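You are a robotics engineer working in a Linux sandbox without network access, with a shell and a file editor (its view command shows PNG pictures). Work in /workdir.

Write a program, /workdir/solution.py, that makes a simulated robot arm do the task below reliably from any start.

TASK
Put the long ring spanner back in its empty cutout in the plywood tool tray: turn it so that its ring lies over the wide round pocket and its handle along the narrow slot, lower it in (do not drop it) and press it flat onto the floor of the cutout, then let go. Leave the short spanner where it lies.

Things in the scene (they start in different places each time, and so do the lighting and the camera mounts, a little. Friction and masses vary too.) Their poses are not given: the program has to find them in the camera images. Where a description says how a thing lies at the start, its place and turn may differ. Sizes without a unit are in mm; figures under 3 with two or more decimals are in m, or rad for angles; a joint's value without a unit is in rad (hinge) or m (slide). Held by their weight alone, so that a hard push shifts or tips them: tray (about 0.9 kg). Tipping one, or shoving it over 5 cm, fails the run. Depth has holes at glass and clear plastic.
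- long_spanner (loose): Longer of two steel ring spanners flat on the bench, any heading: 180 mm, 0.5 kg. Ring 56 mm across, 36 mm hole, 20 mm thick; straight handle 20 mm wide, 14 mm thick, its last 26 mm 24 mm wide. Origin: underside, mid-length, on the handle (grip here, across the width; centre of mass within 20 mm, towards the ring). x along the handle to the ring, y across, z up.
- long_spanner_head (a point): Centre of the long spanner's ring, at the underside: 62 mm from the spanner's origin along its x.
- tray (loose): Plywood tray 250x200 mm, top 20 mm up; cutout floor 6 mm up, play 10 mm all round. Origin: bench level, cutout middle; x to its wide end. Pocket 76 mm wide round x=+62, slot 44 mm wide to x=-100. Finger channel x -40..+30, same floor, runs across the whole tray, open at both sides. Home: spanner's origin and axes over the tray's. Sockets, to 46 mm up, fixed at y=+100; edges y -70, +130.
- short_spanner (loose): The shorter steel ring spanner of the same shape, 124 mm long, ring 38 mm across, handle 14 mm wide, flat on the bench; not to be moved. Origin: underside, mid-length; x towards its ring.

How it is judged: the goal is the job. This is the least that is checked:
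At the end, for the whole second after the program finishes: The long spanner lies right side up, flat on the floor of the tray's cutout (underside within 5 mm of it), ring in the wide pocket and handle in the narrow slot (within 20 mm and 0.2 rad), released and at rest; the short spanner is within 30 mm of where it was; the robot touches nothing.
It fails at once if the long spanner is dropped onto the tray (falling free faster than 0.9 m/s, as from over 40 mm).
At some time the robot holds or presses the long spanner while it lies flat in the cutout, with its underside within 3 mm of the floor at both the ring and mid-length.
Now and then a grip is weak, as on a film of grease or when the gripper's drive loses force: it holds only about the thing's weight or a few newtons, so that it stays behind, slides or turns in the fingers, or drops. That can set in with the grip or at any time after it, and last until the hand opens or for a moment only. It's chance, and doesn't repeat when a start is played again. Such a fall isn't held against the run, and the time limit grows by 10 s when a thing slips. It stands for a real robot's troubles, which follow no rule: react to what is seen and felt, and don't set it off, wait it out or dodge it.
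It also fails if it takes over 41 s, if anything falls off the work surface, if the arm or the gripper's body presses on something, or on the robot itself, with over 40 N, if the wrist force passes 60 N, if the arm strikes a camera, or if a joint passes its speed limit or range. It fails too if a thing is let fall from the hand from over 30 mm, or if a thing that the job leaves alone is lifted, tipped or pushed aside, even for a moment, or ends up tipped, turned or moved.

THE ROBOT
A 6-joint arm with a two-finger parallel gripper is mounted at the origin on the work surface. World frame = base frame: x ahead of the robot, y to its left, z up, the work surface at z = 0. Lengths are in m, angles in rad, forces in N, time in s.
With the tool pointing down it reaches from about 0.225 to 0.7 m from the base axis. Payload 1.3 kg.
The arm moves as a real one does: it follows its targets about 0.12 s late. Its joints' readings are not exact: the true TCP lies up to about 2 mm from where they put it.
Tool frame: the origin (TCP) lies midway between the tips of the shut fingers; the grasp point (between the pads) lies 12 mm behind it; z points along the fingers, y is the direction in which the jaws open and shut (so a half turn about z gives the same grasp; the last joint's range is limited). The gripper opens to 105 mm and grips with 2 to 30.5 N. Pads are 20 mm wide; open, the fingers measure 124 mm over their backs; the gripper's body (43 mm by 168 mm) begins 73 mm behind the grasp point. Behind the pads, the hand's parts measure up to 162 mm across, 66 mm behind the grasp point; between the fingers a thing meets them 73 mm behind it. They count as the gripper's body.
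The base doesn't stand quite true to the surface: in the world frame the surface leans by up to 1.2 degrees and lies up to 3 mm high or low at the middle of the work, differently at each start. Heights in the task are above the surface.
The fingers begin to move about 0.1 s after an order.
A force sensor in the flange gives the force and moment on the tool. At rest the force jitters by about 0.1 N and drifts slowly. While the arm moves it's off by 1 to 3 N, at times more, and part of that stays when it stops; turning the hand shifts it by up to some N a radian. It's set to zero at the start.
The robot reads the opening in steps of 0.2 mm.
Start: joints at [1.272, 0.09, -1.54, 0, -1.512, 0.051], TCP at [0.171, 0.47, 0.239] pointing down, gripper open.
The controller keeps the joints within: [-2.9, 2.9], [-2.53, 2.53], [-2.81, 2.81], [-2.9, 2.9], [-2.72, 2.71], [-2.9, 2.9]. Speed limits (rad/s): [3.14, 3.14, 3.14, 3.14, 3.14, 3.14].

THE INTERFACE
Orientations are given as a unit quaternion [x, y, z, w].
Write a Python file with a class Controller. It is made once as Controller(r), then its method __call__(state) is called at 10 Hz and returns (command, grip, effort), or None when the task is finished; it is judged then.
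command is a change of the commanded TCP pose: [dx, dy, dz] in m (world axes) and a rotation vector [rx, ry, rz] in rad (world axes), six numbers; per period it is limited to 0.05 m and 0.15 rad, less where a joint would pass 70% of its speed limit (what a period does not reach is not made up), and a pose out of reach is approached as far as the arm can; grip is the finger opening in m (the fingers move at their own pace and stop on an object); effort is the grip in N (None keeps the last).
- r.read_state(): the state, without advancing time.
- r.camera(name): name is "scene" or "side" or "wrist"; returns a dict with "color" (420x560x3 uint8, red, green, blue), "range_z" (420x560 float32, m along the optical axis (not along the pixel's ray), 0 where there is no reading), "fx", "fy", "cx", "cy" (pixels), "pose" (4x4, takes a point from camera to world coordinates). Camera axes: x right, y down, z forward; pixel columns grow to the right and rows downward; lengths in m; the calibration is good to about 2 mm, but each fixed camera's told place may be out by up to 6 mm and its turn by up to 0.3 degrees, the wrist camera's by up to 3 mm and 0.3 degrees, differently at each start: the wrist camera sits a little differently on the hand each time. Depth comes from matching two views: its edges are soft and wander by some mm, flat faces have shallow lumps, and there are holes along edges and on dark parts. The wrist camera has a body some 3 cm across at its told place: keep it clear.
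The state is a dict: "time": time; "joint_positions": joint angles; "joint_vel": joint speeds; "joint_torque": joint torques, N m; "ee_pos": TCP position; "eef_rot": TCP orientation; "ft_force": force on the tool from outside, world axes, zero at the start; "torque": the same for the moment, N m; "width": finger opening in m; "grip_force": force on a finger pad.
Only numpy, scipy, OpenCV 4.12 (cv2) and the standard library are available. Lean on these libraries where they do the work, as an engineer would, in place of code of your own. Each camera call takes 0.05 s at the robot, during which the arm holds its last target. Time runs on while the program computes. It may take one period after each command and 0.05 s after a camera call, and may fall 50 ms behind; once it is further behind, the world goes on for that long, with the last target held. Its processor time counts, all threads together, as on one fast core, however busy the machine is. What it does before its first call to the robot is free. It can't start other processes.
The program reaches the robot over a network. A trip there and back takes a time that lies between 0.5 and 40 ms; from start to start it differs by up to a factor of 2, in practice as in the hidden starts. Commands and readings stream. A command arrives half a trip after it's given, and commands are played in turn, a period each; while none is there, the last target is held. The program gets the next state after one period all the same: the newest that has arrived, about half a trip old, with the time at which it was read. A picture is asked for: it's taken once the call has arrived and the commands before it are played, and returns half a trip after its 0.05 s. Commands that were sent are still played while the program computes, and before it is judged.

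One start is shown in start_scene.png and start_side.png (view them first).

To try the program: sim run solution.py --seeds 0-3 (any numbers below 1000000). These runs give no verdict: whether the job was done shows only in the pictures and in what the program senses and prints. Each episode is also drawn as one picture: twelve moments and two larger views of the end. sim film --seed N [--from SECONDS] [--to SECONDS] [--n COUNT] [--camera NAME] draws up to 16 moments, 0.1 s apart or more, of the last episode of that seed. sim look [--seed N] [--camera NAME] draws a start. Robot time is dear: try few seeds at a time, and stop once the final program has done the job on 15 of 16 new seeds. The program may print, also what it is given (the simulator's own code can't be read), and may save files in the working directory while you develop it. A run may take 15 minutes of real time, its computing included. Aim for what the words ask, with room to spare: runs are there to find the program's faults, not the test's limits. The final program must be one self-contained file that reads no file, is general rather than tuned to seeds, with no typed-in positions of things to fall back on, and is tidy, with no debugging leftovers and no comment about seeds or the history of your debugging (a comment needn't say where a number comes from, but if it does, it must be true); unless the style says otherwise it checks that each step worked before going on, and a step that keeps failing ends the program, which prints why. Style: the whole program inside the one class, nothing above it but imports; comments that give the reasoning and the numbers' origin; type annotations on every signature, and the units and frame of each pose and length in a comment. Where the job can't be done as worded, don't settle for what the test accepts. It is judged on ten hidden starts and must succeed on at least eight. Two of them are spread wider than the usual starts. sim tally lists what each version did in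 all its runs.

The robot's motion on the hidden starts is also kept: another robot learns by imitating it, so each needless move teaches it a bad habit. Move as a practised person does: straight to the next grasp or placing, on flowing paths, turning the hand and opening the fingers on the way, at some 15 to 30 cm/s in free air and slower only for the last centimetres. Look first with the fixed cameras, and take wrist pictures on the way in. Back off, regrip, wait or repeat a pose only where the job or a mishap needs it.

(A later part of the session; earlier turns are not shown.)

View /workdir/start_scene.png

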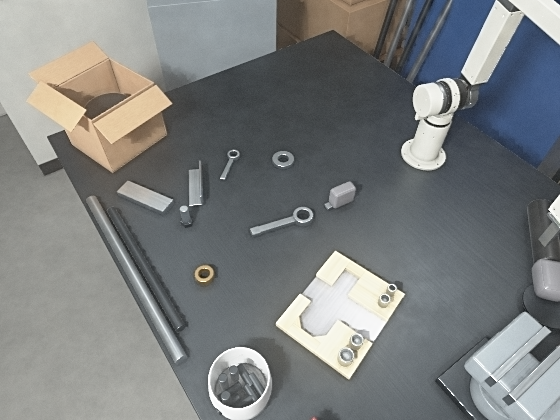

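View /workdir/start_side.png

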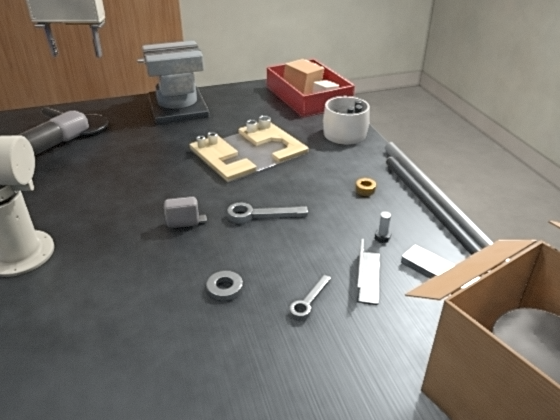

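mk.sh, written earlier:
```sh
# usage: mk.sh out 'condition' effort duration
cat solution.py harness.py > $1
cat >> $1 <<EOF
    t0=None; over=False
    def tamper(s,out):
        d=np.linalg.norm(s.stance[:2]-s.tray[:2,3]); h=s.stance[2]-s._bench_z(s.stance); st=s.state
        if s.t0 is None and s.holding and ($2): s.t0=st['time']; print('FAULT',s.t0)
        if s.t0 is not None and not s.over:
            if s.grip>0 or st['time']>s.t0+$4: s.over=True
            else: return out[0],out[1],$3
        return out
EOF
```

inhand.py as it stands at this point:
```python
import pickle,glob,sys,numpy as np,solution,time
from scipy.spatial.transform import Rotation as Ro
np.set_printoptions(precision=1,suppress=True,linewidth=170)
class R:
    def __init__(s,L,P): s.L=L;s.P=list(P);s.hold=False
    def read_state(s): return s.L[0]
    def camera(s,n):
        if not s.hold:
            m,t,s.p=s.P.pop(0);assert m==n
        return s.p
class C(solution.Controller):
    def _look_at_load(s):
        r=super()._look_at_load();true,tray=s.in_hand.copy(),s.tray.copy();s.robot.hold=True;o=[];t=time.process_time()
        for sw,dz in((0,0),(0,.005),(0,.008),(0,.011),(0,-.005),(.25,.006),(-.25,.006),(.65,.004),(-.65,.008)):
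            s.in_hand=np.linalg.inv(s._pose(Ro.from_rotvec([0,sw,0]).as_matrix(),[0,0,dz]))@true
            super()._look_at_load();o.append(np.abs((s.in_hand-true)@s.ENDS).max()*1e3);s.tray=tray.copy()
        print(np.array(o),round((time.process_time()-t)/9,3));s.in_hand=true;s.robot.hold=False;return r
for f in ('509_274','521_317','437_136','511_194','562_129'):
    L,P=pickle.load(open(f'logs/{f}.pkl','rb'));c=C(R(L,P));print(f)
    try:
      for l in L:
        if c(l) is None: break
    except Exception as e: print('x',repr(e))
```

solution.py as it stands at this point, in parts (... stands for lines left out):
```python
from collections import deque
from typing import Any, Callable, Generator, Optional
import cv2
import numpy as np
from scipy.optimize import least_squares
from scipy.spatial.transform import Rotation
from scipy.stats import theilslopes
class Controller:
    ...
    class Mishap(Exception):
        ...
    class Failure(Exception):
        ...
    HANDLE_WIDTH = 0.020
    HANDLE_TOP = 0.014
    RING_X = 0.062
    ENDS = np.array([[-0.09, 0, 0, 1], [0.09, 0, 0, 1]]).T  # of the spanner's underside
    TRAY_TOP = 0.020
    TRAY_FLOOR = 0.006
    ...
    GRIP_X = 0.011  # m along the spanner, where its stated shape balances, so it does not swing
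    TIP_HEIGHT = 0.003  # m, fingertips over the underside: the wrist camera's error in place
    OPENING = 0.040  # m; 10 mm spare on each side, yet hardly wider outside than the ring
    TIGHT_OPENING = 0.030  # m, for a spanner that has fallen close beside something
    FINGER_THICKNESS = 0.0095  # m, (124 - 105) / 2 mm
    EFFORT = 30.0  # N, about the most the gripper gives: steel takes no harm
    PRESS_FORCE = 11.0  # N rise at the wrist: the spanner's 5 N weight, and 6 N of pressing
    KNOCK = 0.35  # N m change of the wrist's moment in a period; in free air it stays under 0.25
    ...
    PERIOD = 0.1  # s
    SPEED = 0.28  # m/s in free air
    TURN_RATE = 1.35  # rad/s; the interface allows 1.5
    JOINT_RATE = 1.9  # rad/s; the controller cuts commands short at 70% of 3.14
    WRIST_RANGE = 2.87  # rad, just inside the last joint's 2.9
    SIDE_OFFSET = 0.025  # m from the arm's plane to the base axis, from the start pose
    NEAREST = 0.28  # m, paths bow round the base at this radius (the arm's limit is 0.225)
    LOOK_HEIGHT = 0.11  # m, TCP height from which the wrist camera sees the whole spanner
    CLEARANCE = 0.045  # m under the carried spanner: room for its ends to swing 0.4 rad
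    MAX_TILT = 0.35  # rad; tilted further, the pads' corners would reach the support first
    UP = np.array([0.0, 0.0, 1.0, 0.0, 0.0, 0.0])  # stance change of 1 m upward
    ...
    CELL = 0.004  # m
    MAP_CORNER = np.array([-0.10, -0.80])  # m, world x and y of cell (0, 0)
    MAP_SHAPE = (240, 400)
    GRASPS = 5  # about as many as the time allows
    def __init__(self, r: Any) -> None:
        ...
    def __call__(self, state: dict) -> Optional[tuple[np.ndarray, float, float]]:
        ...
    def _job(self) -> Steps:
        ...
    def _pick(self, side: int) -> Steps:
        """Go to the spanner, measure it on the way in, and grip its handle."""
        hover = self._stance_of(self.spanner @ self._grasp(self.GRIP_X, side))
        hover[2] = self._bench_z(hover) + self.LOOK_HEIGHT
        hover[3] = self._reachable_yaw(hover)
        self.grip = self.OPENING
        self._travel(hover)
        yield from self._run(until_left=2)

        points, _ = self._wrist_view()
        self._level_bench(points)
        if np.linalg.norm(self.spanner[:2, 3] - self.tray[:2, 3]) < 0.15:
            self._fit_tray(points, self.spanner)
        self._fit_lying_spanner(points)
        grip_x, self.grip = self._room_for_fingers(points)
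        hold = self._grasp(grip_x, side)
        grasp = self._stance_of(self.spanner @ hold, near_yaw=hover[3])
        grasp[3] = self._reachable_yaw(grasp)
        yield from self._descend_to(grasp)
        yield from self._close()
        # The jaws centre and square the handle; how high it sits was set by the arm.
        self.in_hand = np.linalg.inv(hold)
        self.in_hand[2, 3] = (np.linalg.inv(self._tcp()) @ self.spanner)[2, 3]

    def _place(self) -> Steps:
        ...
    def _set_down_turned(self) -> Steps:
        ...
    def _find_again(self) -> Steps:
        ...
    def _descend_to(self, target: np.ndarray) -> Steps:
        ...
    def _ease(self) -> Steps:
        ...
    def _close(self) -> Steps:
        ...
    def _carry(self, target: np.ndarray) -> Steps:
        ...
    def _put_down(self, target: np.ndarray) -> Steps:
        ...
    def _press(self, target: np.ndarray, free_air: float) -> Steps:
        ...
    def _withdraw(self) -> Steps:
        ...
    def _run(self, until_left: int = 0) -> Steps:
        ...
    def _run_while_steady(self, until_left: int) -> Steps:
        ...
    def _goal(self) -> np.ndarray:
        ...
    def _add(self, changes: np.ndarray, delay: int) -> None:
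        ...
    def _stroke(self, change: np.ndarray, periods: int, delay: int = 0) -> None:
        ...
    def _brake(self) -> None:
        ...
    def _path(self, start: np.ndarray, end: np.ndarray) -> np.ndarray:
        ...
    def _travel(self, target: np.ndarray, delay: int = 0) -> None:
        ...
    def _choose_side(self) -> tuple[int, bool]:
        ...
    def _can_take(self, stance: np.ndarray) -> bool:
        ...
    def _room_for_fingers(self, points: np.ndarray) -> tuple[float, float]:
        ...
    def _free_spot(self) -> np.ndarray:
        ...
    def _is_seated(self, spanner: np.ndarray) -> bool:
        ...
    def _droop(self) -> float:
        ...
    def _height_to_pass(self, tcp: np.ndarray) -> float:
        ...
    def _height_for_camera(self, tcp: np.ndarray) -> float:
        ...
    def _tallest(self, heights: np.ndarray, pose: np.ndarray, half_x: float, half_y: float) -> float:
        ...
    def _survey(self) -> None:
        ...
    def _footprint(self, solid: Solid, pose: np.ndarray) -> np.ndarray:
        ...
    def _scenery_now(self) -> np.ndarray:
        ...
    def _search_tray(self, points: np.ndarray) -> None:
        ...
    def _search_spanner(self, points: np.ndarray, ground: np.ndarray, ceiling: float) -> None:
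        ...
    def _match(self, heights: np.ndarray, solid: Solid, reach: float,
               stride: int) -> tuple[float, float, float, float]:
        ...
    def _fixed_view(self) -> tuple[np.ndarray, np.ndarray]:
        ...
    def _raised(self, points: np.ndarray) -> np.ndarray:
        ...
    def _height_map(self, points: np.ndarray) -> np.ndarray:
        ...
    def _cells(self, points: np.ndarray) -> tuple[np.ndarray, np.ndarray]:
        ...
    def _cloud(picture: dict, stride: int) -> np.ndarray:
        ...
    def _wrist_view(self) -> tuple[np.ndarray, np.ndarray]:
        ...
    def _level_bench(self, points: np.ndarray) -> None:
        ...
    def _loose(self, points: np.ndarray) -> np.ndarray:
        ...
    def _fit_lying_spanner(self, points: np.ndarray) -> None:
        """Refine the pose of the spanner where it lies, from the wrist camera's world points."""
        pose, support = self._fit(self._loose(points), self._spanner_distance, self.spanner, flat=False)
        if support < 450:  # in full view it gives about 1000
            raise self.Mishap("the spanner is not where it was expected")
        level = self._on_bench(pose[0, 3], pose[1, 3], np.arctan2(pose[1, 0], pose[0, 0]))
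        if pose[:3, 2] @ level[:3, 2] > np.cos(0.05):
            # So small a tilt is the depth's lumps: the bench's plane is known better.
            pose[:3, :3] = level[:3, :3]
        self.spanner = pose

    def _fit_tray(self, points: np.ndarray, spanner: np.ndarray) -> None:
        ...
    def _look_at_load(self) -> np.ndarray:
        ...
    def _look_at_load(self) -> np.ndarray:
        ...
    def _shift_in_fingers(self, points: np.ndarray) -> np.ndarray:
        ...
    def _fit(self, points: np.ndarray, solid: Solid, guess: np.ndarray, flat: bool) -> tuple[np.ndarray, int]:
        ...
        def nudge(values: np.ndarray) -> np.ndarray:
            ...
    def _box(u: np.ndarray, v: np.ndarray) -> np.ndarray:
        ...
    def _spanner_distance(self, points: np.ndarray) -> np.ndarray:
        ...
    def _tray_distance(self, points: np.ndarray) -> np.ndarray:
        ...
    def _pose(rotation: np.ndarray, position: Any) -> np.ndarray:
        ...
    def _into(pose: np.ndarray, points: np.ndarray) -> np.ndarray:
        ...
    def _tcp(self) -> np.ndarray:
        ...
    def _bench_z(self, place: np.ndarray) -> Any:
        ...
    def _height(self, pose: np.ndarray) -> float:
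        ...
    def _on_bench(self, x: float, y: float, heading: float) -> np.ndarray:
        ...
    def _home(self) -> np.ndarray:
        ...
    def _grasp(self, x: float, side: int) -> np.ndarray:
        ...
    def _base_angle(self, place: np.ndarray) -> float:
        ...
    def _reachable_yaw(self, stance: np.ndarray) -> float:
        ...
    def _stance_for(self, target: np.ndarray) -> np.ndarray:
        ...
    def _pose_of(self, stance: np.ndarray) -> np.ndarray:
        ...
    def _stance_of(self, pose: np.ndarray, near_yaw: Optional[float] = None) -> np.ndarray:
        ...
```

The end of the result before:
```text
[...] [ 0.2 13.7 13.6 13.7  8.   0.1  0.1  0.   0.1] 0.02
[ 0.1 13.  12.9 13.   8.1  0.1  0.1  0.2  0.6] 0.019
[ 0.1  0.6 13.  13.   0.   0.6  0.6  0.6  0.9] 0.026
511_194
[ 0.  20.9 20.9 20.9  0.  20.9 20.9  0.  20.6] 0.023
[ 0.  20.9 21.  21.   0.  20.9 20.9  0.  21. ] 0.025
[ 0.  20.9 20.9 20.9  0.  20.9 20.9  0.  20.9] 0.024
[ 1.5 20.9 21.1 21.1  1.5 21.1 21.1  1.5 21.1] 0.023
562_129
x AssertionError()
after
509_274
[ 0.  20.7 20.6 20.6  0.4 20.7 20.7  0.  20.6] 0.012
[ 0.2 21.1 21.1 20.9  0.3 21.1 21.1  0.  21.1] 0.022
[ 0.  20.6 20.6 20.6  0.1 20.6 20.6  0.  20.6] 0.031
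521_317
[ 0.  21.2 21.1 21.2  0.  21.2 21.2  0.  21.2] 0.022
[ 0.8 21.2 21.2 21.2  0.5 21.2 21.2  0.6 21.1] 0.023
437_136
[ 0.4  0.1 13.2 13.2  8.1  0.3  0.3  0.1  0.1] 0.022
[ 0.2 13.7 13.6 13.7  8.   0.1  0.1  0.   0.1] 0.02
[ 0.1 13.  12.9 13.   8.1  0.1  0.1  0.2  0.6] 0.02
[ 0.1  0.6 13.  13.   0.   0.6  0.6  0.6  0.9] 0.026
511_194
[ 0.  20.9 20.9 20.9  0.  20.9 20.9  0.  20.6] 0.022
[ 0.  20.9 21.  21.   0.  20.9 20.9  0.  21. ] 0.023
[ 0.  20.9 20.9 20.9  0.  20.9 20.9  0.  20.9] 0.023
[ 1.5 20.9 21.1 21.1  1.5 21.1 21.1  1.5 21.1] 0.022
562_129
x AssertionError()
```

```bash
cd /workdir; grep -n "_shift_in_fingers\|guess" solution.py; ls -la __pycache__ solution.py; sed -n '/def _look_at_load/,/def _fit(/p' solution.py
```

```text
658:        guess = tcp @ self._shift_in_fingers(self._into(tcp, loose)) @ self.in_hand
659:        pose, support = self._fit(loose, self._spanner_distance, guess, flat=False)
672:        guesses = [tcp @ self._pose(Rotation.from_rotvec([0, swing, 0]).as_matrix(), np.zeros(3)) @ self.in_hand
674:        guess = max(guesses, key=lambda g: np.sum(np.abs(self._spanner_distance(self._into(g, loose[::4]))) < 0.004))
675:        pose, support = self._fit(loose, self._spanner_distance, guess, flat=False)
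683:    def _shift_in_fingers(self, points: np.ndarray) -> np.ndarray:
696:    def _fit(self, points: np.ndarray, solid: Solid, guess: np.ndarray, flat: bool) -> tuple[np.ndarray, int]:
697:        """Fit a solid to world points near the pose `guess`; `flat` keeps its tilt.
709:        pose = guess
710:        for band in (0.015, 0.005):  # m; first the guess's error, then the depth's
714:                return guess, 0
716:            # The weak pull towards the guess holds any direction the view leaves open.
-rw-r--r-- 1 agent agent 44836 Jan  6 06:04 solution.py
    def _look_at_load(self) -> np.ndarray:
        """Measure the held spanner and the tray in one picture. Returns the spanner's pose.

        Seen together, their offset is free of the errors of the camera's mount and the joints.
        """
        points, tcp = self._wrist_view()
        loose = self._loose(points)
        loose = loose[np.abs(self._into(tcp, loose)[:, 1]) < 0.035]
        guess = tcp @ self._shift_in_fingers(self._into(tcp, loose)) @ self.in_hand
        pose, support = self._fit(loose, self._spanner_distance, guess, flat=False)
        if support > 2500:  # a quarter of a full view; less does not pin it down
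            self.tray = pose

    def _look_at_load(self) -> np.ndarray:
        """Measure the held spanner and the tray in one picture. Returns the spanner's pose.

        Seen together, their offset is free of the errors of the camera's mount and the joints.
        """
        points, tcp = self._wrist_view()
        loose = self._loose(points)
        loose = loose[np.abs(self._into(tcp, loose)[:, 1]) < 0.035]
        # In a weak grip it can have swung about the jaws' axis: start from the best such swing.
        guesses = [tcp @ self._pose(Rotation.from_rotvec([0, swing, 0]).as_matrix(), np.zeros(3)) @ self.in_hand
                   for swing in np.arange(-12, 13) * 0.1]
        guess = max(guesses, key=lambda g: np.sum(np.abs(self._spanner_distance(self._into(g, loose[::4]))) < 0.004))
        pose, support = self._fit(loose, self._spanner_distance, guess, flat=False)
        if support > 250:
            self.in_hand = np.linalg.inv(tcp) @ pose
        else:
            print("The held spanner is hardly to be seen: going by its last known place in the hand.")
        self._fit_tray(points, tcp @ self.in_hand)
        return tcp @ self.in_hand

    def _shift_in_fingers(self, points: np.ndarray) -> np.ndarray:
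        """Roughly how the held spanner has moved, as a tool-frame transform, from tool-frame points.

        In a weak grip it can swing about the jaws' axis and slide along the fingers, by more than
        a fit can follow. The winner has the most points on the spanner's upper faces.
        """
        points = points[::len(points) // 300 + 1]
        swings = Rotation.from_rotvec(np.outer(np.arange(-12, 13) * 0.1, [0, 1, 0])).as_matrix()
        shifts = [self._pose(swing, [0, 0, slide]) for slide in (0, 0.004, -0.004, 0.008, 0.012) for swing in swings]
        local = np.vstack([self._into(shift @ self.in_hand, points) for shift in shifts])
        on_top = (np.abs(self._spanner_distance(local)) < 0.003) & (local[:, 2] > self.HANDLE_TOP - 0.003)
        return shifts[np.argmax(on_top.reshape(len(shifts), len(points)).sum(axis=1))]

    def _fit(self, points: np.ndarray, solid: Solid, guess: np.ndarray, flat: bool) -> tuple[np.ndarray, int]:
ls: cannot access '__pycache__': No such file or directory
```

```bash
cd /workdir; python3 - <<'E'
s=open('solution.py').read()
i=s.index("        if support > 2500",s.index("def _look_at_load"));j=s.index("        if support > 250:\n")
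s=s[:i]+s[j:]
open('solution.py','w').write(s)
E
grep -o "def [a-z_]*" solution.py | sort | uniq -d; sed -n '/def _fit_tray/,/def _shift_in/p' solution.py; OMP_NUM_THREADS=1 python3 inhand.py | grep '^[[0-9x]'
```

```text
    def _fit_tray(self, points: np.ndarray, spanner: np.ndarray) -> None:
        """Refine the tray's pose from the wrist camera's world points, apart from the spanner's."""
        points = points[points[:, 2] - self._bench_z(points.T) > 0.0035]
        points = points[self._spanner_distance(self._into(spanner, points)) > 0.008]
        pose, support = self._fit(points, self._tray_distance, self.tray, flat=True)
        if support > 2500:  # a quarter of a full view; less does not pin it down
            self.tray = pose

    def _look_at_load(self) -> np.ndarray:
        """Measure the held spanner and the tray in one picture. Returns the spanner's pose.

        Seen together, their offset is free of the errors of the camera's mount and the joints.
        """
        points, tcp = self._wrist_view()
        loose = self._loose(points)
        loose = loose[np.abs(self._into(tcp, loose)[:, 1]) < 0.035]
        guess = tcp @ self._shift_in_fingers(self._into(tcp, loose)) @ self.in_hand
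        pose, support = self._fit(loose, self._spanner_distance, guess, flat=False)
        if support > 250:
            self.in_hand = np.linalg.inv(tcp) @ pose
        else:
            print("The held spanner is hardly to be seen: going by its last known place in the hand.")
        self._fit_tray(points, tcp @ self.in_hand)
        return tcp @ self.in_hand

    def _shift_in_fingers(self, points: np.ndarray) -> np.ndarray:
509_274
[0. 0. 0. 0. 0. 0. 0. 0. 0.] 0.016
[0.2 0.  0.2 0.2 0.2 0.  0.  0.  0. ] 0.028
[0.  0.  0.  0.  0.  0.1 0.1 0.  0. ] 0.028
521_317
[0. 0. 0. 0. 0. 0. 0. 0. 0.] 0.028
[0.8 0.6 0.8 0.8 0.8 0.8 0.8 0.8 0.8] 0.028
437_136
[ 0.4  0.5  0.4  0.5  0.5  0.1  0.1  8.1 21.1] 0.028
[ 0.2  0.2  0.2  0.1  0.1  0.   0.   0.  21.2] 0.027
[ 0.1  0.5  0.1  0.2  0.2  0.2  0.2  0.2 21.1] 0.026
[0.1 0.1 0.1 0.1 0.1 0.1 0.1 0.1 0.1] 0.029
511_194
[0. 0. 0. 0. 0. 0. 0. 0. 0.] 0.024
[0. 0. 0. 0. 0. 0. 0. 0. 0.] 0.026
[0.  0.  0.  0.4 0.4 0.  0.  0.1 0.1] 0.025
[1.5 1.5 1.5 1.5 1.5 1.5 1.5 1.5 1.5] 0.024
562_129
x AssertionError()
```

```bash
cd /workdir; cat > lying.py <<'E'
exec(open('inhand.py').read().split('class C')[0])
class C(solution.Controller):
    def _fit_lying_spanner(s,p):
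        g=s.spanner.copy();super()._fit_lying_spanner(p);true=s.spanner.copy();o=[]
        for dz in(-.008,-.005,0,.005,.008):
          e=[]
          for dx,dy in((0,0),(.008,.008),(-.008,.008)):
            s.spanner=true@s._pose(np.eye(3),[dx,dy,dz])
            try: super()._fit_lying_spanner(p);e.append(np.abs((s.spanner-true)@s.ENDS).max()*1e3)
            except s.Mishap: e.append(99)
          o.append(max(e))
        print(np.array(o));s.spanner=true
for f in ('509_274','521_317','437_136','511_194'):
    L,P=pickle.load(open(f'logs/{f}.pkl','rb'));c=C(R(L,P))
    try:
      for l in L:
        if c(l) is None: break
    except Exception as e: print('x',repr(e))
E
OMP_NUM_THREADS=1 python3 lying.py | grep '^[[0-9x]'; python3 - <<'E'
s=open('solution.py').read()
a="        pose, support = self._fit(self._loose(points), self._spanner_distance, self.spanner, flat=False)\n"
assert s.count(a)==1
s=s.replace(a,"""        # Start 4 mm low: from too high a guess the fit would take the top faces for the underside.
        guess = self.spanner @ self._pose(np.eye(3), [0, 0, -0.004])
        pose, support = self._fit(self._loose(points), self._spanner_distance, guess, flat=False)
""")
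open('solution.py','w').write(s)
E
echo after; OMP_NUM_THREADS=1 python3 lying.py | grep '^[[0-9x]'
```

```text
[ 0.  0.  0.  0. 14.]
[ 0.   0.   0.   0.  13.8]
[ 0.2  0.2  0.2  0.2 13.7]
[ 0.   0.   0.   0.  13.6]
[ 0.   0.   0.   0.  13.9]
[ 0.1  0.1  0.1  0.1 13.8]
[ 0.   0.   0.   0.  13.7]
[ 0.   0.   0.   0.  13.6]
[ 0.2  0.2  0.2  0.2 14.1]
[ 0.  0.  0.  0. 14.]
after
[0. 0. 0. 0. 0.]
[0. 0. 0. 0. 0.]
[0.2 0.2 0.2 0.2 0.2]
[0. 0. 0. 0. 0.]
[0. 0. 0. 0. 0.]
[0.1 0.1 0.1 0.1 0.1]
[0. 0. 0. 0. 0.]
[0.2 0.  0.  0.  0. ]
[0.2 0.2 0.2 0.2 0.2]
[0. 0. 0. 0. 0.]
```

```bash
cd /workdir; sed -n '/def _put_down/,/def _match/p' solution.py; awk 'length>120' solution.py; wc -l solution.py
```

```text
    def _put_down(self, target: np.ndarray) -> Steps:
        """Lower the held spanner to the pose `target` and press it there."""
        stance = self._stance_for(target)
        lowest = (np.linalg.inv(target) @ self._pose_of(stance) @ self.in_hand @ self.ENDS)[2].min()
        # The last 3 mm, more than the depth's error, are done by feel.
        free_air = yield from self._descend_to(stance + (0.003 - lowest) * self.UP)
        yield from self._press(target, free_air)

    def _press(self, target: np.ndarray, free_air: float) -> Steps:
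        """Creep down onto the pose `target` until the force is PRESS_FORCE above `free_air`, N."""
        while (force := self.forces[-1] - free_air) < self.PRESS_FORCE:
            tips = self._into(target, self.stance[:3])[2]
            if tips < -0.012:
                raise self.Failure("felt no support under the spanner")
            # The arm gives about 4 N per mm and answers two periods late: small steps in contact.
            # Higher up, a light force is only a swung spanner turning flat in the fingers.
            touching = force > (3.0 if tips < 0.008 else 7.0)
            self._stroke((-0.0005 if touching else -0.0015) * self.UP, periods=1)
            yield from self._run()
        yield

    def _withdraw(self) -> Steps:
        """Open the fingers and go straight up to where the cameras see past the hand."""
        if self.holding:
            # Take the pressing off first, or the opening fingers would dip and drag the tray.
            yield from self._ease()
        self.holding = False
        self.grip = self.OPENING
        for _ in range(10):
            if self.state["width"] > self.HANDLE_WIDTH + 0.008:
                break
            yield
        rise = self._bench_z(self.stance) + self.LOOK_HEIGHT - self._goal()[2]
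        if rise > 0.005:
            self._stroke(rise * self.UP, periods=8)
        yield from self._run()

    def _run(self, until_left: int = 0) -> Steps:
        """Play the plan until `until_left` periods remain; brake if the spanner is lost."""
        while len(self.plan) > until_left:
            yield
            # No part of the spanner is thinner than the ring's 10 mm wall.
            if self.holding and (self.state["width"] < 0.008 or self.state["grip_force"] < 0.5):
                self.holding = False
                self._brake()
                raise self.Mishap("the spanner slipped out of the fingers")

    def _run_while_steady(self, until_left: int) -> Steps:
        """As _run, but halts and returns False at a jump in the grip's force or the wrist's moment."""
        while len(self.plan) > until_left:
            before = self.state
            yield from self._run(until_left=len(self.plan) - 1)
            gave_way = abs(self.state["grip_force"] - before["grip_force"]) > self.EFFORT / 3
            knocked = np.linalg.norm(self.state["torque"] - before["torque"]) > self.KNOCK
            aloft = self._height(self._tcp()) > self._height(self.spanner) + 0.02  # lift-off jolts too
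            if gave_way or (knocked and aloft):
                self._brake()
                yield from self._run()
                return False
        return True

    # ------------------------------------------------------------------ paths
    # Strokes overlap in time and add up, which rounds the corners between them.

    def _goal(self) -> np.ndarray:
        """The stance at which the present plan ends."""
        return self.stance + self.plan.sum(axis=0)

    def _add(self, changes: np.ndarray, delay: int) -> None:
        """Lay per-period stance changes over the plan, starting `delay` periods from now."""
        missing = max(0, delay + len(changes) - len(self.plan))
        self.plan = np.pad(self.plan, ((0, missing), (0, 0)))
        self.plan[delay:delay + len(changes)] += changes

    def _stroke(self, change: np.ndarray, periods: int, delay: int = 0) -> None:
        """A short straight stance change with a bell-shaped speed."""
        bell = np.hanning(periods + 2)[1:-1]
        self._add(np.outer(bell / bell.sum(), change), delay)

    def _brake(self) -> None:
        """Replace the plan by a stop within two periods that does not go downward."""
        self.plan = np.outer([0.6, 0.3], self.plan[:1].sum(axis=0))
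        self.plan[:, 2] = np.maximum(self.plan[:, 2], 0)

    def _path(self, start: np.ndarray, end: np.ndarray) -> np.ndarray:
        """Stances along a straight line, bowed outward if it would pass close to the base."""
        share = np.linspace(0, 1, 41)
        path = start + np.outer(share, end - start)
        radius = np.hypot(path[:, 0], path[:, 1])
        bow = max(0.0, min(self.NEAREST, radius[0], radius[-1]) - radius.min())
        path[:, :2] *= (1 + bow * np.sin(np.pi * share) / radius)[:, None]
        return path

    def _travel(self, target: np.ndarray, delay: int = 0) -> None:
        """A long move to the stance `target`, as fast as the tightest limit allows."""
        path = self._path(self._goal(), target)
        steps = np.diff(path, axis=0)
        last_joint = np.array([self._base_angle(s) - s[3] for s in path])
        seconds = len(steps) * max(
            np.linalg.norm(steps[:, :3], axis=1).max() / self.SPEED,
            np.linalg.norm(steps[:, 3:], axis=1).max() / self.TURN_RATE,
            np.abs(np.diff(last_joint)).max() / self.JOINT_RATE)
        # Steady speed with ramps of 0.6 s: gentle enough not to strain the grip.
        speed = np.convolve(np.ones(int(seconds / self.PERIOD) + 1), np.hanning(8)[1:-1])
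        done = np.r_[0, np.cumsum(speed)] / speed.sum() * len(steps)
        stances = np.column_stack([np.interp(done, np.arange(len(path)), p) for p in path.T])
        self._add(np.diff(stances, axis=0), delay)

    # ------------------------------------------------------------------ choices

    def _choose_side(self) -> tuple[int, bool]:
        """The way round to grip (+1: tool x to the ring), and whether that grip gets home.

        The last joint covers less than a full turn, so a side must suit both ends of the carry.
        """
        options = []
        for side in (1, -1):
            hold = self._grasp(self.GRIP_X, side)
            pick, place = self._stance_of(self.spanner @ hold), self._stance_of(self._home() @ hold)
            turning = abs(pick[3] - self.stance[3]) + abs(place[3] - pick[3])
            options.append((not self._can_take(pick), not self._can_take(place), turning, side))
        _, cannot_place, _, side = min(options)
        return side, not cannot_place

    def _can_take(self, stance: np.ndarray) -> bool:
        """Whether the wrist can turn to this stance and its camera has room there."""
        # 0.02 rad short moves the spanner's ends by under 2 mm, of the 10 mm play.
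        return (abs(self._reachable_yaw(stance) - stance[3]) < 0.02
                and self._height_for_camera(self._pose_of(stance)) < 0)

    def _room_for_fingers(self, points: np.ndarray) -> tuple[float, float]:
        """The spanner x nearest the balance, and the opening, that keep clear of world points."""
        x, y, z = self._into(self.spanner, points).T
        low = (z > 0.006) & (z < 0.06)  # anything higher is stray depth off the fingers' edges
        options = []
        for shift in (0, -0.006, 0.006, -0.012, -0.018, -0.024):
            for opening in (self.OPENING, self.TIGHT_OPENING):
                # Each finger's footprint and 3 mm round it; a real obstacle gives over 15 points.
                inside = np.abs(np.abs(y) - (opening + self.FINGER_THICKNESS) / 2) < self.FINGER_THICKNESS / 2 + 0.003
                inside &= np.abs(x - self.GRIP_X - shift) < 0.013
                options.append((max(15, np.sum(inside & low)), self.GRIP_X + shift, opening))
        return min(options, key=lambda option: option[0])[1:]

    def _free_spot(self) -> np.ndarray:
        """A nearby pose on bare bench, turned so that a grip with tool x to the ring works."""
        heading = np.arctan2(self.spanner[1, 0], self.spanner[0, 0])
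        options = []
        for offset in (np.indices((17, 17)).reshape(2, -1).T - 8) * 0.025:
            place = self.spanner[:2, 3] + offset
            for last_joint in (2.4, -2.4, 1.8, -1.8):  # rad at the next grasp, well in range
                turned = self._base_angle(place) - last_joint
                effort = np.linalg.norm(offset) + 0.1 * np.arccos(np.cos(turned - heading))
                if 0.32 < np.linalg.norm(place) < 0.66:
                    options.append((effort, *place, turned))
        for _, x, y, turned in sorted(options):
            pose = self._on_bench(x, y, turned)
            # The spanner's outline and some 20 mm round it; the map's lumps stay under 6 mm.
            if self._tallest(self.scenery, pose, 0.115, 0.05) < 0.006:
                return pose
        raise self.Failure("there is no clear place on the bench to turn the spanner")

    def _is_seated(self, spanner: np.ndarray) -> bool:
        """Whether a spanner at this pose lies flat on the floor of the cutout."""
        offset = np.linalg.inv(self._home()) @ spanner
        middle, ring = offset[:3, 3], offset[:3] @ [self.RING_X, 0, 0, 1]
        # The 10 mm play allows no more than this shift and turn; the 3 mm is the task's.
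        return bool(np.hypot(*middle[:2]) < 0.015 and offset[0, 0] > np.cos(0.15)
                    and max(middle[2], ring[2]) < 0.003)

    def _droop(self) -> float:
        """How far the held spanner's lower end hangs below the fingertips."""
        return max(0.0, (self.in_hand @ self.ENDS)[2].max())

    def _height_to_pass(self, tcp: np.ndarray) -> float:
        """TCP height at which spanner, gripper body or camera would graze something at this pose."""
        # Half sizes are the parts' own plus about 20 mm; the body starts 78 mm above the TCP.
        return max(self._tallest(self.obstacles, tcp @ self.in_hand, 0.11, 0.045),
                   self._tallest(self.obstacles, tcp, 0.04, 0.10) - 0.078,
                   self._height_for_camera(tcp))

    def _height_for_camera(self, tcp: np.ndarray) -> float:
        """TCP height at which the wrist camera, 3 cm across, would graze something at this pose."""
        camera = tcp @ self._pose(np.eye(3), self.mount[:3, 3])
        return self._tallest(self.obstacles, camera, 0.03, 0.03) - (camera[2, 3] - 0.02 - tcp[2, 3])

    def _tallest(self, heights: np.ndarray, pose: np.ndarray, half_x: float, half_y: float) -> float:
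        """The greatest of a map's heights under a rectangle round `pose`, along its axes."""
        local = np.mgrid[-half_x:half_x:self.CELL, -half_y:half_y:self.CELL].reshape(2, -1).T
        cells, inside = self._cells(local @ pose[:2, :2].T + pose[:2, 3])
        return float(heights[tuple(cells[inside].T)].max(initial=0))

    # ------------------------------------------------------------------ fixed cameras

    def _survey(self) -> None:
        """Measure the bench and what stands on it; find the tray and the spanner."""
        points, self.bench = self._fixed_view()
        self._search_tray(points)
        self._search_spanner(points, self.scenery, ceiling=np.inf)

        self.mapped_tray = self.tray.copy()
        self.scenery = np.nan_to_num(self._height_map(points))
        cells, inside = self._cells(points)
        np.maximum.at(self.obstacles, tuple(cells[inside].T), points[inside, 2].astype(np.float32))
        self.obstacles = cv2.medianBlur(self.obstacles, 3)  # drops lone stray points
        own = self._footprint(self._spanner_distance, self.spanner)
        self.scenery[own] = self.obstacles[own] = 0

    def _footprint(self, solid: Solid, pose: np.ndarray) -> np.ndarray:
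        """The map cells under a solid lying on the bench at `pose`, with 12 mm for the blur."""
        grid = np.indices(self.MAP_SHAPE).reshape(2, -1).T * self.CELL + self.MAP_CORNER
        return solid(self._into(pose, np.c_[grid, self._bench_z(grid.T)])).reshape(self.MAP_SHAPE) < 0.012

    def _scenery_now(self) -> np.ndarray:
        """The scenery's height map, with the tray moved to where it now stands."""
        tray = self._footprint(self._tray_distance, self.mapped_tray)
        # OpenCV's pixel (column, row) to world x, y, and the tray's move in the same plane.
        to_world = np.array([[0, self.CELL, self.MAP_CORNER[0]], [self.CELL, 0, self.MAP_CORNER[1]], [0, 0, 1]])
        move = (self.tray @ np.linalg.inv(self.mapped_tray))[np.ix_([0, 1, 3], [0, 1, 3])]
        warp = np.linalg.inv(to_world) @ move @ to_world
        return self.scenery * ~tray + cv2.warpAffine(self.scenery * tray, warp[:2], self.MAP_SHAPE[::-1])

    def _search_tray(self, points: np.ndarray) -> None:
        """Find the tray in points given as (x, y, height)."""
        x, y, heading, misfit = self._match(self._height_map(points), self._tray_distance, 0.18, 2)
        if misfit > 0.5:
            raise self.Failure("the tray is not to be seen")
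        self.tray, _ = self._fit(self._raised(points), self._tray_distance, self._on_bench(x, y, heading), flat=True)

    def _search_spanner(self, points: np.ndarray, ground: np.ndarray, ceiling: float) -> None:
        """Find the long spanner in points (x, y, height) by their rise over the map `ground`.

        A rise of more than `ceiling` counts as that much.
        """
        heights = self._height_map(points)
        rise = np.minimum(heights - ground, ceiling)
        x, y, heading, misfit = self._match(rise, self._spanner_distance, 0.105, 1)
        if misfit > 0.6:
            raise self.Failure("the long spanner is not to be seen")
        pose = self._on_bench(x, y, heading)
        # After a fall it may lie on something: the handle's top tells how high and how steep.
        along = np.linspace(-0.08, 0.02, 11)
        filled = np.nan_to_num(heights)
        tops = [self._tallest(filled, pose @ self._pose(np.eye(3), [a, 0, 0]), 0.006, 0.010) for a in along]
        slope, lift, _, _ = theilslopes(np.array(tops) - self.HANDLE_TOP, along)
        if max(lift + slope * along[[0, -1]]) > 0.005:
            pose = pose @ self._pose(Rotation.from_rotvec([0, -np.arctan(slope), 0]).as_matrix(), [0, 0, lift])
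        self.spanner, _ = self._fit(self._loose(self._raised(points)), self._spanner_distance, pose, flat=True)

    def _match(self, heights: np.ndarray, solid: Solid, reach: float,
808 solution.py
```

```bash
cd /workdir; sed -i 's|self.tray\[:2, 3\]) < 0.15:$|self.tray[:2, 3]) < 0.15:  # fallen on or by the tray|; s|        if support > 250:$|        if support > 250:  # so close to the camera it gives 1000 to 2000|' solution.py; grep -n "fallen on or\|so close" solution.py; sim run solution.py --seeds 200-207 | grep -v "drawn\|printed"
```

```text
143:        if np.linalg.norm(self.spanner[:2, 3] - self.tray[:2, 3]) < 0.15:  # fallen on or by the tray
662:        if support > 250:  # so close to the camera it gives 1000 to 2000
seed 200: ran (11.32 s, 0.61 s of it while the program computed)
  peaks (forces smoothed over 0.04 s; joint_speed as a share of its limit): {'wrist_N': 7.73, 'joint_speed': 0.23}
    Done: the spanner lies flat in its cutout.
seed 201: ran (11.04 s, 0.53 s of it while the program computed)
  peaks (forces smoothed over 0.04 s; joint_speed as a share of its limit): {'wrist_N': 7.5, 'joint_speed': 0.31}
    Done: the spanner lies flat in its cutout.
seed 202: ran (12.53 s, 0.62 s of it while the program computed)
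  peaks (forces smoothed over 0.04 s; joint_speed as a share of its limit): {'wrist_N': 7.87, 'joint_speed': 0.33}
    Done: the spanner lies flat in its cutout.
seed 203: ran (10.77 s, 0.36 s of it while the program computed)
  peaks (forces smoothed over 0.04 s; joint_speed as a share of its limit): {'wrist_N': 7.62, 'joint_speed': 0.25}
    Done: the spanner lies flat in its cutout.
seed 204: ran (11.44 s, 0.57 s of it while the program computed)
  peaks (forces smoothed over 0.04 s; joint_speed as a share of its limit): {'wrist_N': 7.31, 'joint_speed': 0.25}
    Done: the spanner lies flat in its cutout.
seed 205: ran (11.35 s, 0.63 s of it while the program computed)
  peaks (forces smoothed over 0.04 s; joint_speed as a share of its limit): {'wrist_N': 8.88, 'joint_speed': 0.2}
    Done: the spanner lies flat in its cutout.
seed 206: ran (13.15 s, 0.63 s of it while the program computed)
  peaks (forces smoothed over 0.04 s; joint_speed as a share of its limit): {'wrist_N': 9.08, 'joint_speed': 0.29}
    Done: the spanner lies flat in its cutout.
seed 207: ran (12.76 s, 0.65 s of it while the program computed)
  peaks (forces smoothed over 0.04 s; joint_speed as a share of its limit): {'wrist_N': 9.59, 'joint_speed': 0.31}
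    Done: the spanner lies flat in its cutout.
8 run
```

```bash
cd /workdir; sim run solution.py --seeds 208-215 | grep -v "drawn\|printed"; python3 - <<'E'
import cv2,glob,numpy as np
ims=[cv2.imread(sorted(glob.glob(f'pics/film_*_{k}.png'))[-1]) for k in range(200,216)]
cv2.imwrite('m_f.png',np.vstack([np.hstack([cv2.resize(i[675:,:600],(400,300)) for i in ims[r:r+4]]) for r in range(0,16,4)]))
T=[]
for i in ims:
    a,b=i[:225,:300],i[450:675,900:];T.append(np.hstack([a[40:215,70:270],b[40:215,70:270]]))
cv2.imwrite('m_t.png',cv2.resize(np.vstack([np.hstack(T[r:r+3]+[T[0]*0]*(3-len(T[r:r+3]))) for r in range(0,16,3)]),None,fx=1.6,fy=1.6,interpolation=cv2.INTER_CUBIC))
E
sim tally | tail -8
```

View /workdir/m_f.png

View /workdir/m_t.png

```text
seed 208: ran (13.22 s, 0.7 s of it while the program computed)
  peaks (forces smoothed over 0.04 s; joint_speed as a share of its limit): {'wrist_N': 8.21, 'joint_speed': 0.3}
    Done: the spanner lies flat in its cutout.
seed 209: ran (12.35 s, 0.53 s of it while the program computed)
  peaks (forces smoothed over 0.04 s; joint_speed as a share of its limit): {'wrist_N': 8.11, 'joint_speed': 0.27}
    Done: the spanner lies flat in its cutout.
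seed 210: ran (13.66 s, 0.64 s of it while the program computed)
  peaks (forces smoothed over 0.04 s; joint_speed as a share of its limit): {'wrist_N': 7.6, 'joint_speed': 0.26}
    Done: the spanner lies flat in its cutout.
seed 211: ran (11.12 s, 0.9 s of it while the program computed)
  peaks (forces smoothed over 0.04 s; joint_speed as a share of its limit): {'wrist_N': 8.57, 'joint_speed': 0.49}
    Done: the spanner lies flat in its cutout.
seed 212: ran (12.14 s, 0.64 s of it while the program computed)
  peaks (forces smoothed over 0.04 s; joint_speed as a share of its limit): {'wrist_N': 8.75, 'joint_speed': 0.25}
    Done: the spanner lies flat in its cutout.
seed 213: ran (11.74 s, 0.67 s of it while the program computed)
  peaks (forces smoothed over 0.04 s; joint_speed as a share of its limit): {'wrist_N': 8.29, 'joint_speed': 0.34}
    Done: the spanner lies flat in its cutout.
seed 214: ran (12.36 s, 0.55 s of it while the program computed)
  peaks (forces smoothed over 0.04 s; joint_speed as a share of its limit): {'wrist_N': 6.32, 'joint_speed': 0.51}
    Done: the spanner lies flat in its cutout.
seed 215: ran (11.92 s, 0.61 s of it while the program computed)
  peaks (forces smoothed over 0.04 s; joint_speed as a share of its limit): {'wrist_N': 8.46, 'joint_speed': 0.23}
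    Done: the spanner lies flat in its cutout.
8 run
version 13, f2.py: 1 runs, on seeds 18; peak wrist force 13 N, highest fall 0 mm, largest shift of a thing to be left alone 0 mm
version 14, f2.py: 1 runs, on seeds 18; peak wrist force 10 N, highest fall 1 mm, largest shift of a thing to be left alone 0 mm
version 15, f2.py: 1 runs, on seeds 18; peak wrist force 5 N, highest fall 0 mm, largest shift of a thing to be left alone 0 mm
version 16, f3.py: 1 runs, on seeds 19; peak wrist force 9 N, highest fall 48 mm, largest shift of a thing to be left alone 0 mm
version 17, f2.py: 1 runs, on seeds 18; peak wrist force 10 N, highest fall 0 mm, largest shift of a thing to be left alone 0 mm
version 18, solution.py: 8 runs, on seeds 100-107; peak wrist force 13 N, highest fall 0 mm, largest shift of a thing to be left alone 0 mm
version 19, f1.py: 1 runs, on seeds 105; peak wrist force 8 N, highest fall 0 mm, largest shift of a thing to be left alone 0 mm
version 20, solution.py as it stands: 16 runs, on seeds 200-215; peak wrist force 10 N, highest fall 0 mm, largest shift of a thing to be left alone 0 mm
```

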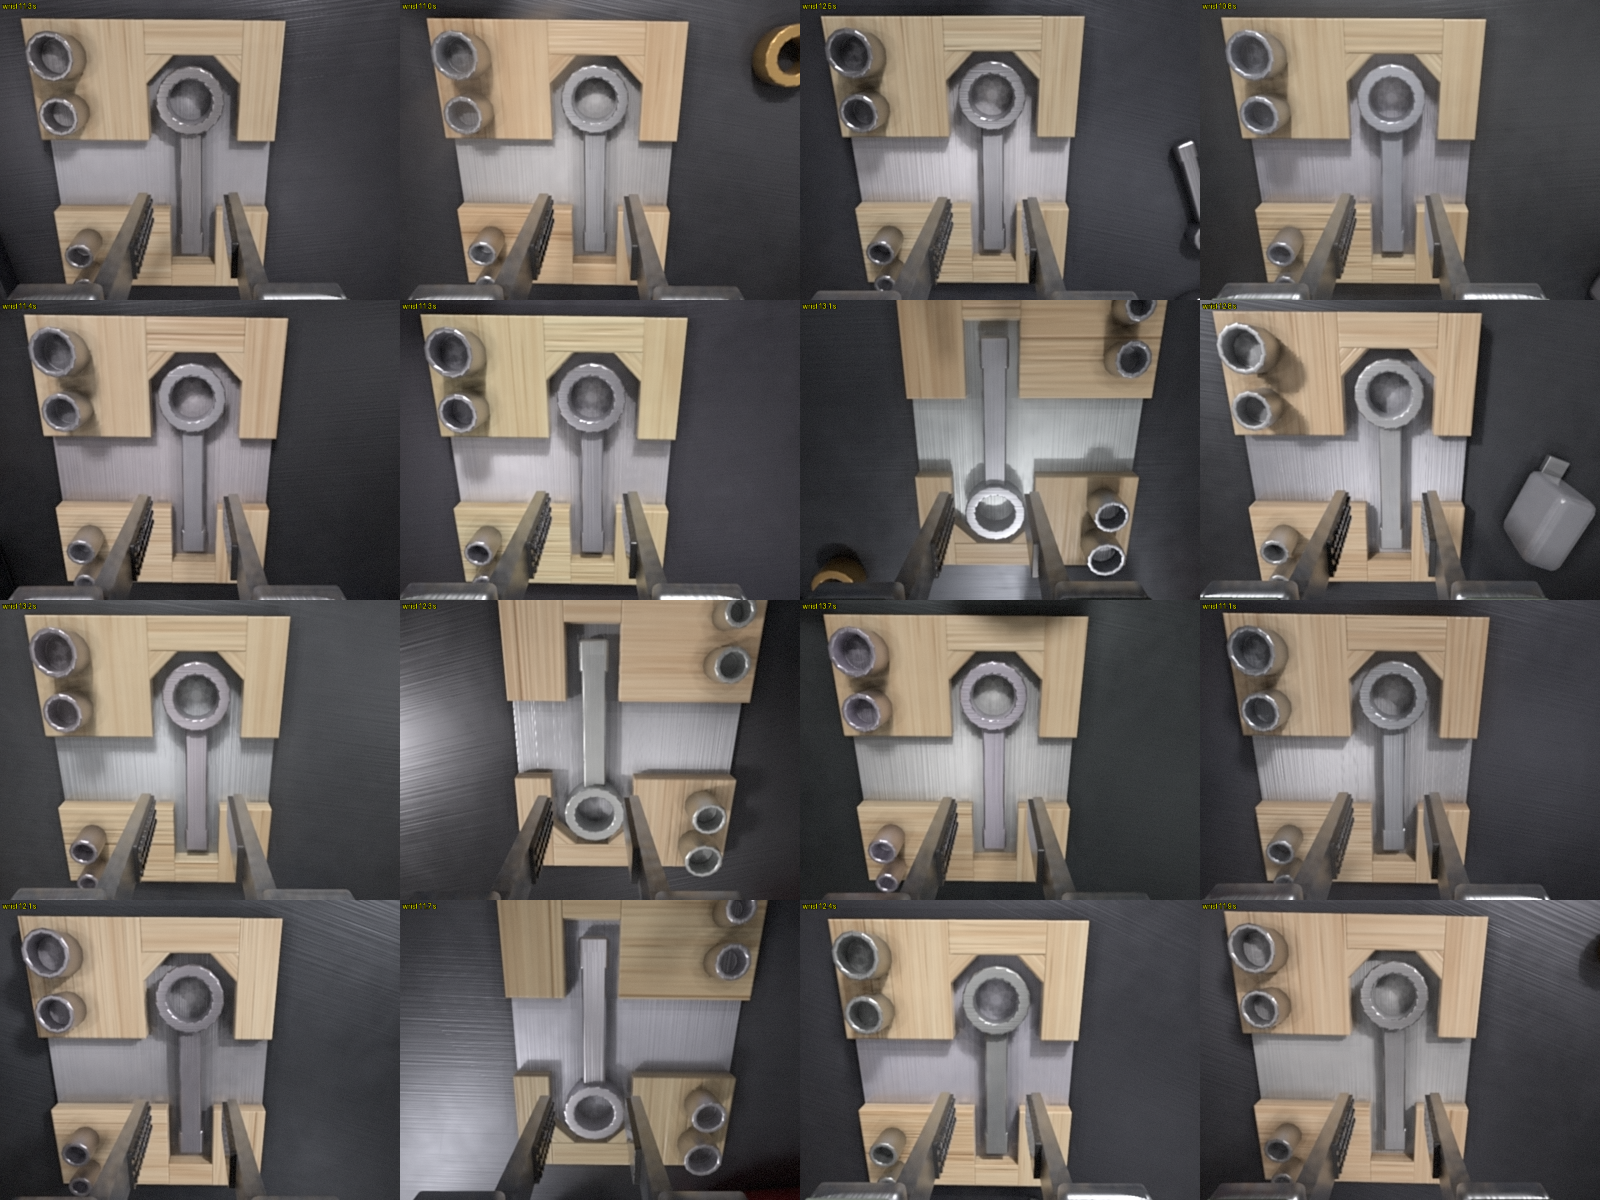

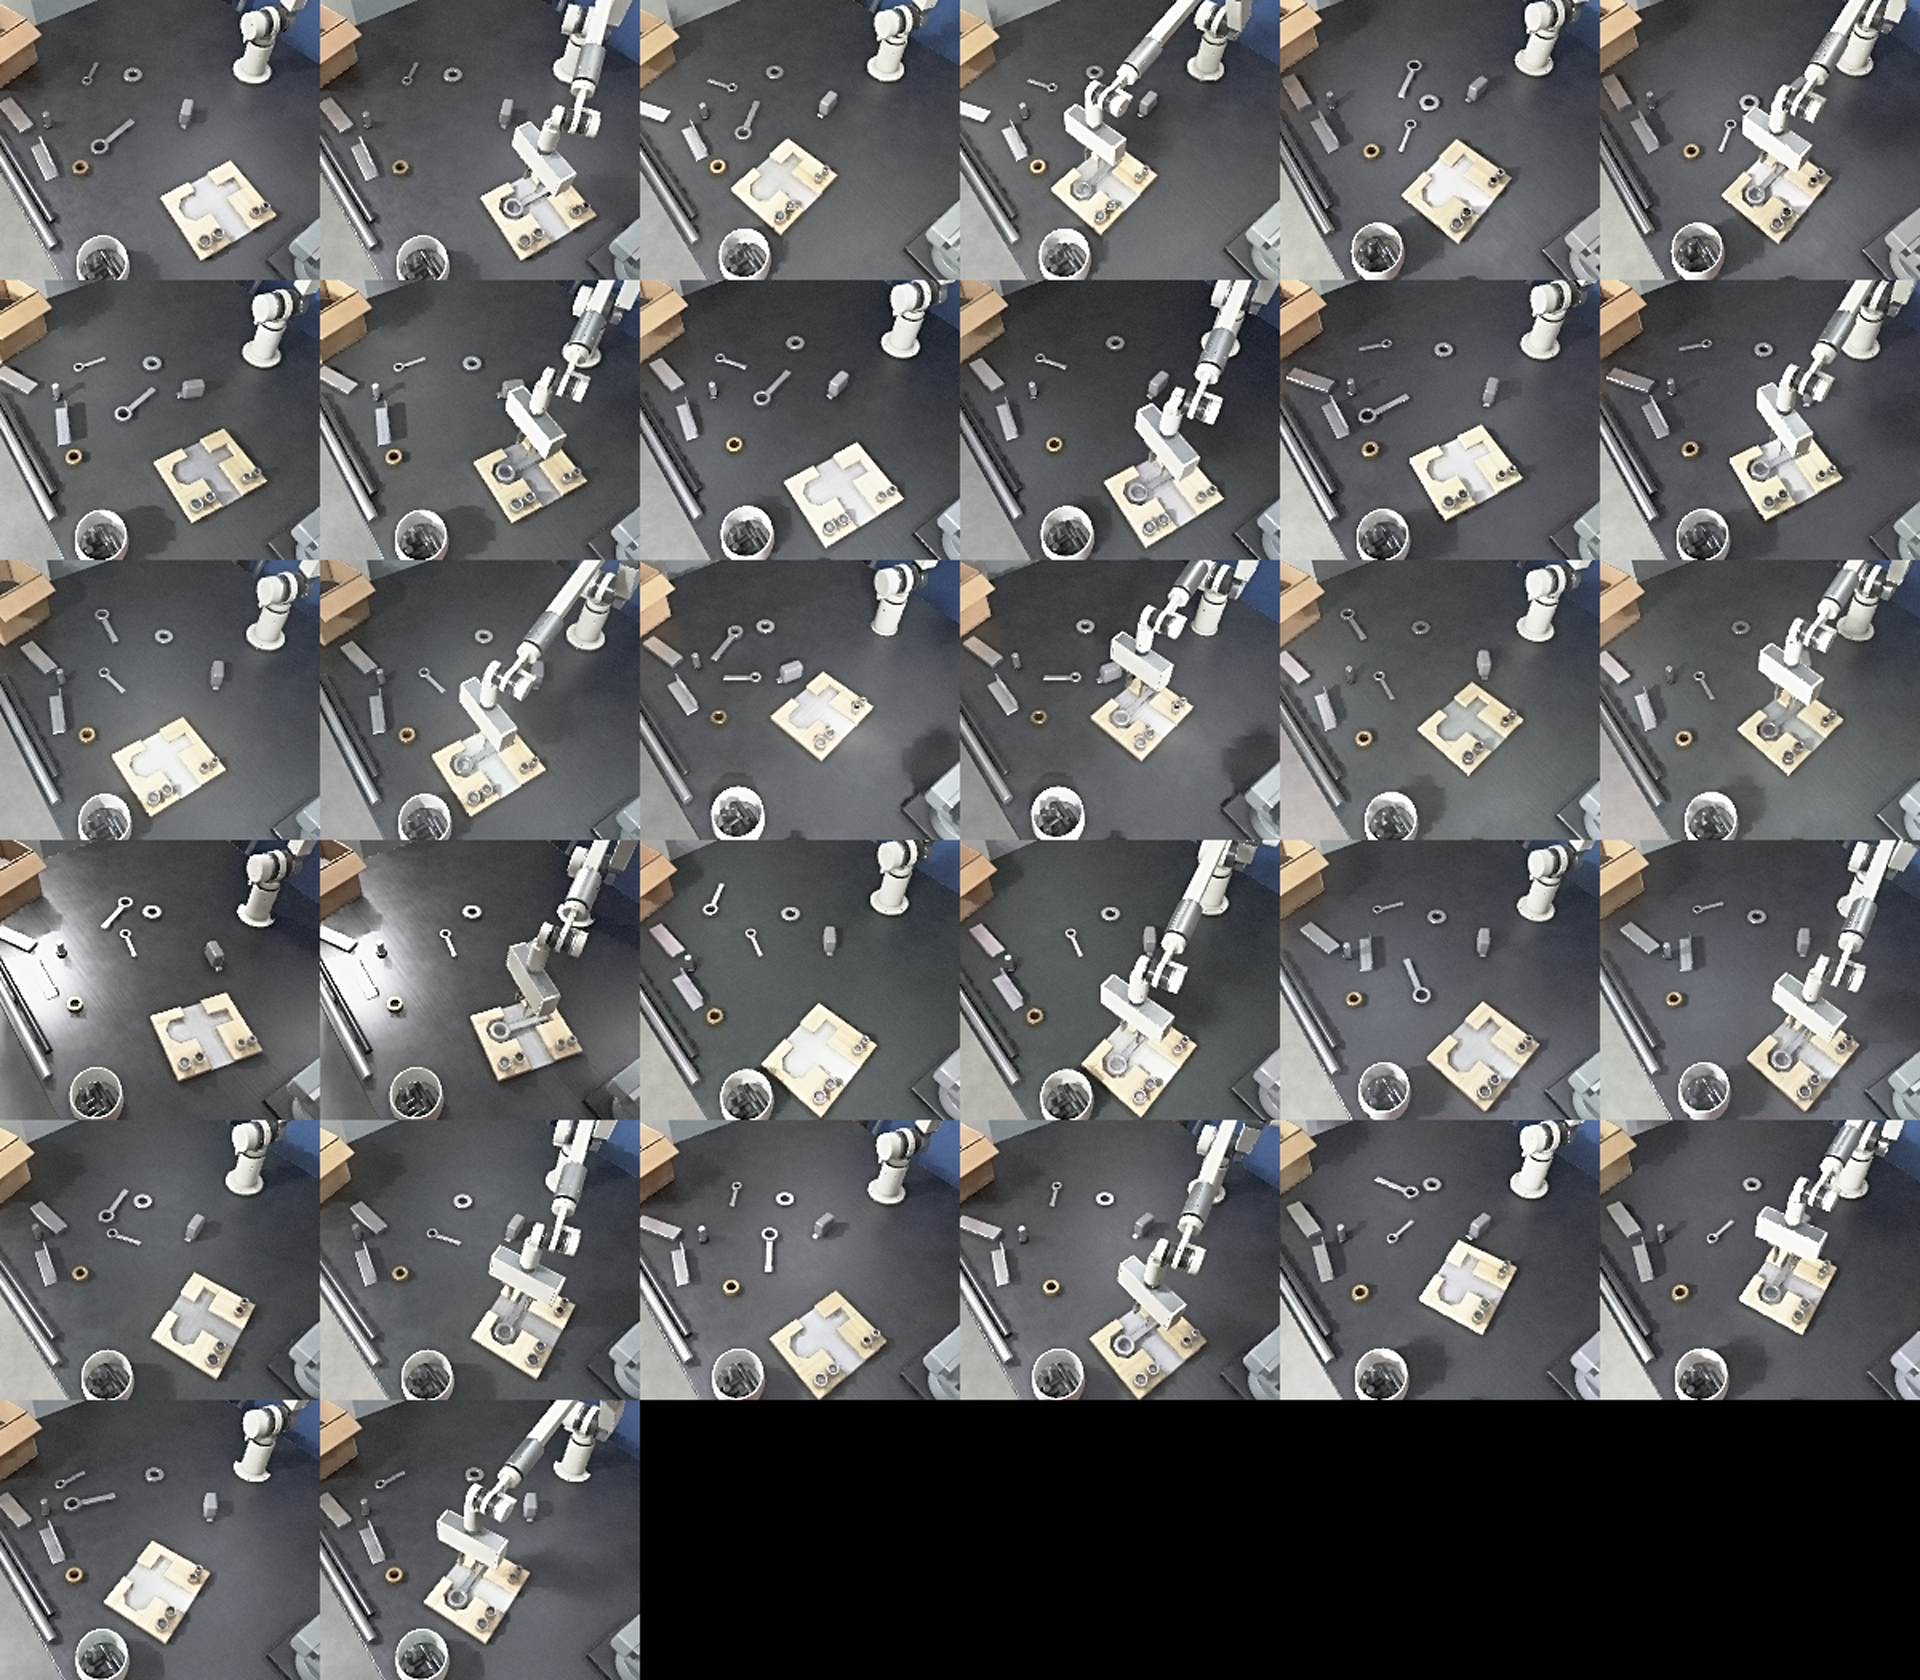

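```bash
cd /workdir; sim tally | cut -c1-190; mkdir -p scratch; mv cap.py v.py v2.py off.py harness.py show.py dev.py f?.py mk.sh kin.py com.py rep*.py marg*.py patch.py inhand.py lying.py m_*.png data logs scratch/; ls
```

```text
versions 1-8: 21 runs
version 9, f2.py: 1 runs, on seeds 15; peak wrist force 9 N, highest fall 40 mm, largest shift of a thing to be left alone 0 mm
version 10, f3.py: 1 runs, on seeds 16; peak wrist force 13 N, highest fall 18 mm, largest shift of a thing to be left alone 2 mm
version 11, f4.py: 1 runs, on seeds 0; peak wrist force 8 N, highest fall 0 mm, largest shift of a thing to be left alone 0 mm
version 12, f1.py: 1 runs, on seeds 17; peak wrist force 16 N, highest fall 0 mm, largest shift of a thing to be left alone 0 mm
version 13, f2.py: 1 runs, on seeds 18; peak wrist force 13 N, highest fall 0 mm, largest shift of a thing to be left alone 0 mm
version 14, f2.py: 1 runs, on seeds 18; peak wrist force 10 N, highest fall 1 mm, largest shift of a thing to be left alone 0 mm
version 15, f2.py: 1 runs, on seeds 18; peak wrist force 5 N, highest fall 0 mm, largest shift of a thing to be left alone 0 mm
version 16, f3.py: 1 runs, on seeds 19; peak wrist force 9 N, highest fall 48 mm, largest shift of a thing to be left alone 0 mm
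version 17, f2.py: 1 runs, on seeds 18; peak wrist force 10 N, highest fall 0 mm, largest shift of a thing to be left alone 0 mm
version 18, solution.py: 8 runs, on seeds 100-107; peak wrist force 13 N, highest fall 0 mm, largest shift of a thing to be left alone 0 mm
version 19, f1.py: 1 runs, on seeds 105; peak wrist force 8 N, highest fall 0 mm, largest shift of a thing to be left alone 0 mm
version 20, solution.py as it stands: 16 runs, on seeds 200-215; peak wrist force 10 N, highest fall 0 mm, largest shift of a thing to be left alone 0 mm
pics
scratch
solution.py
start_scene.png
start_side.png
```

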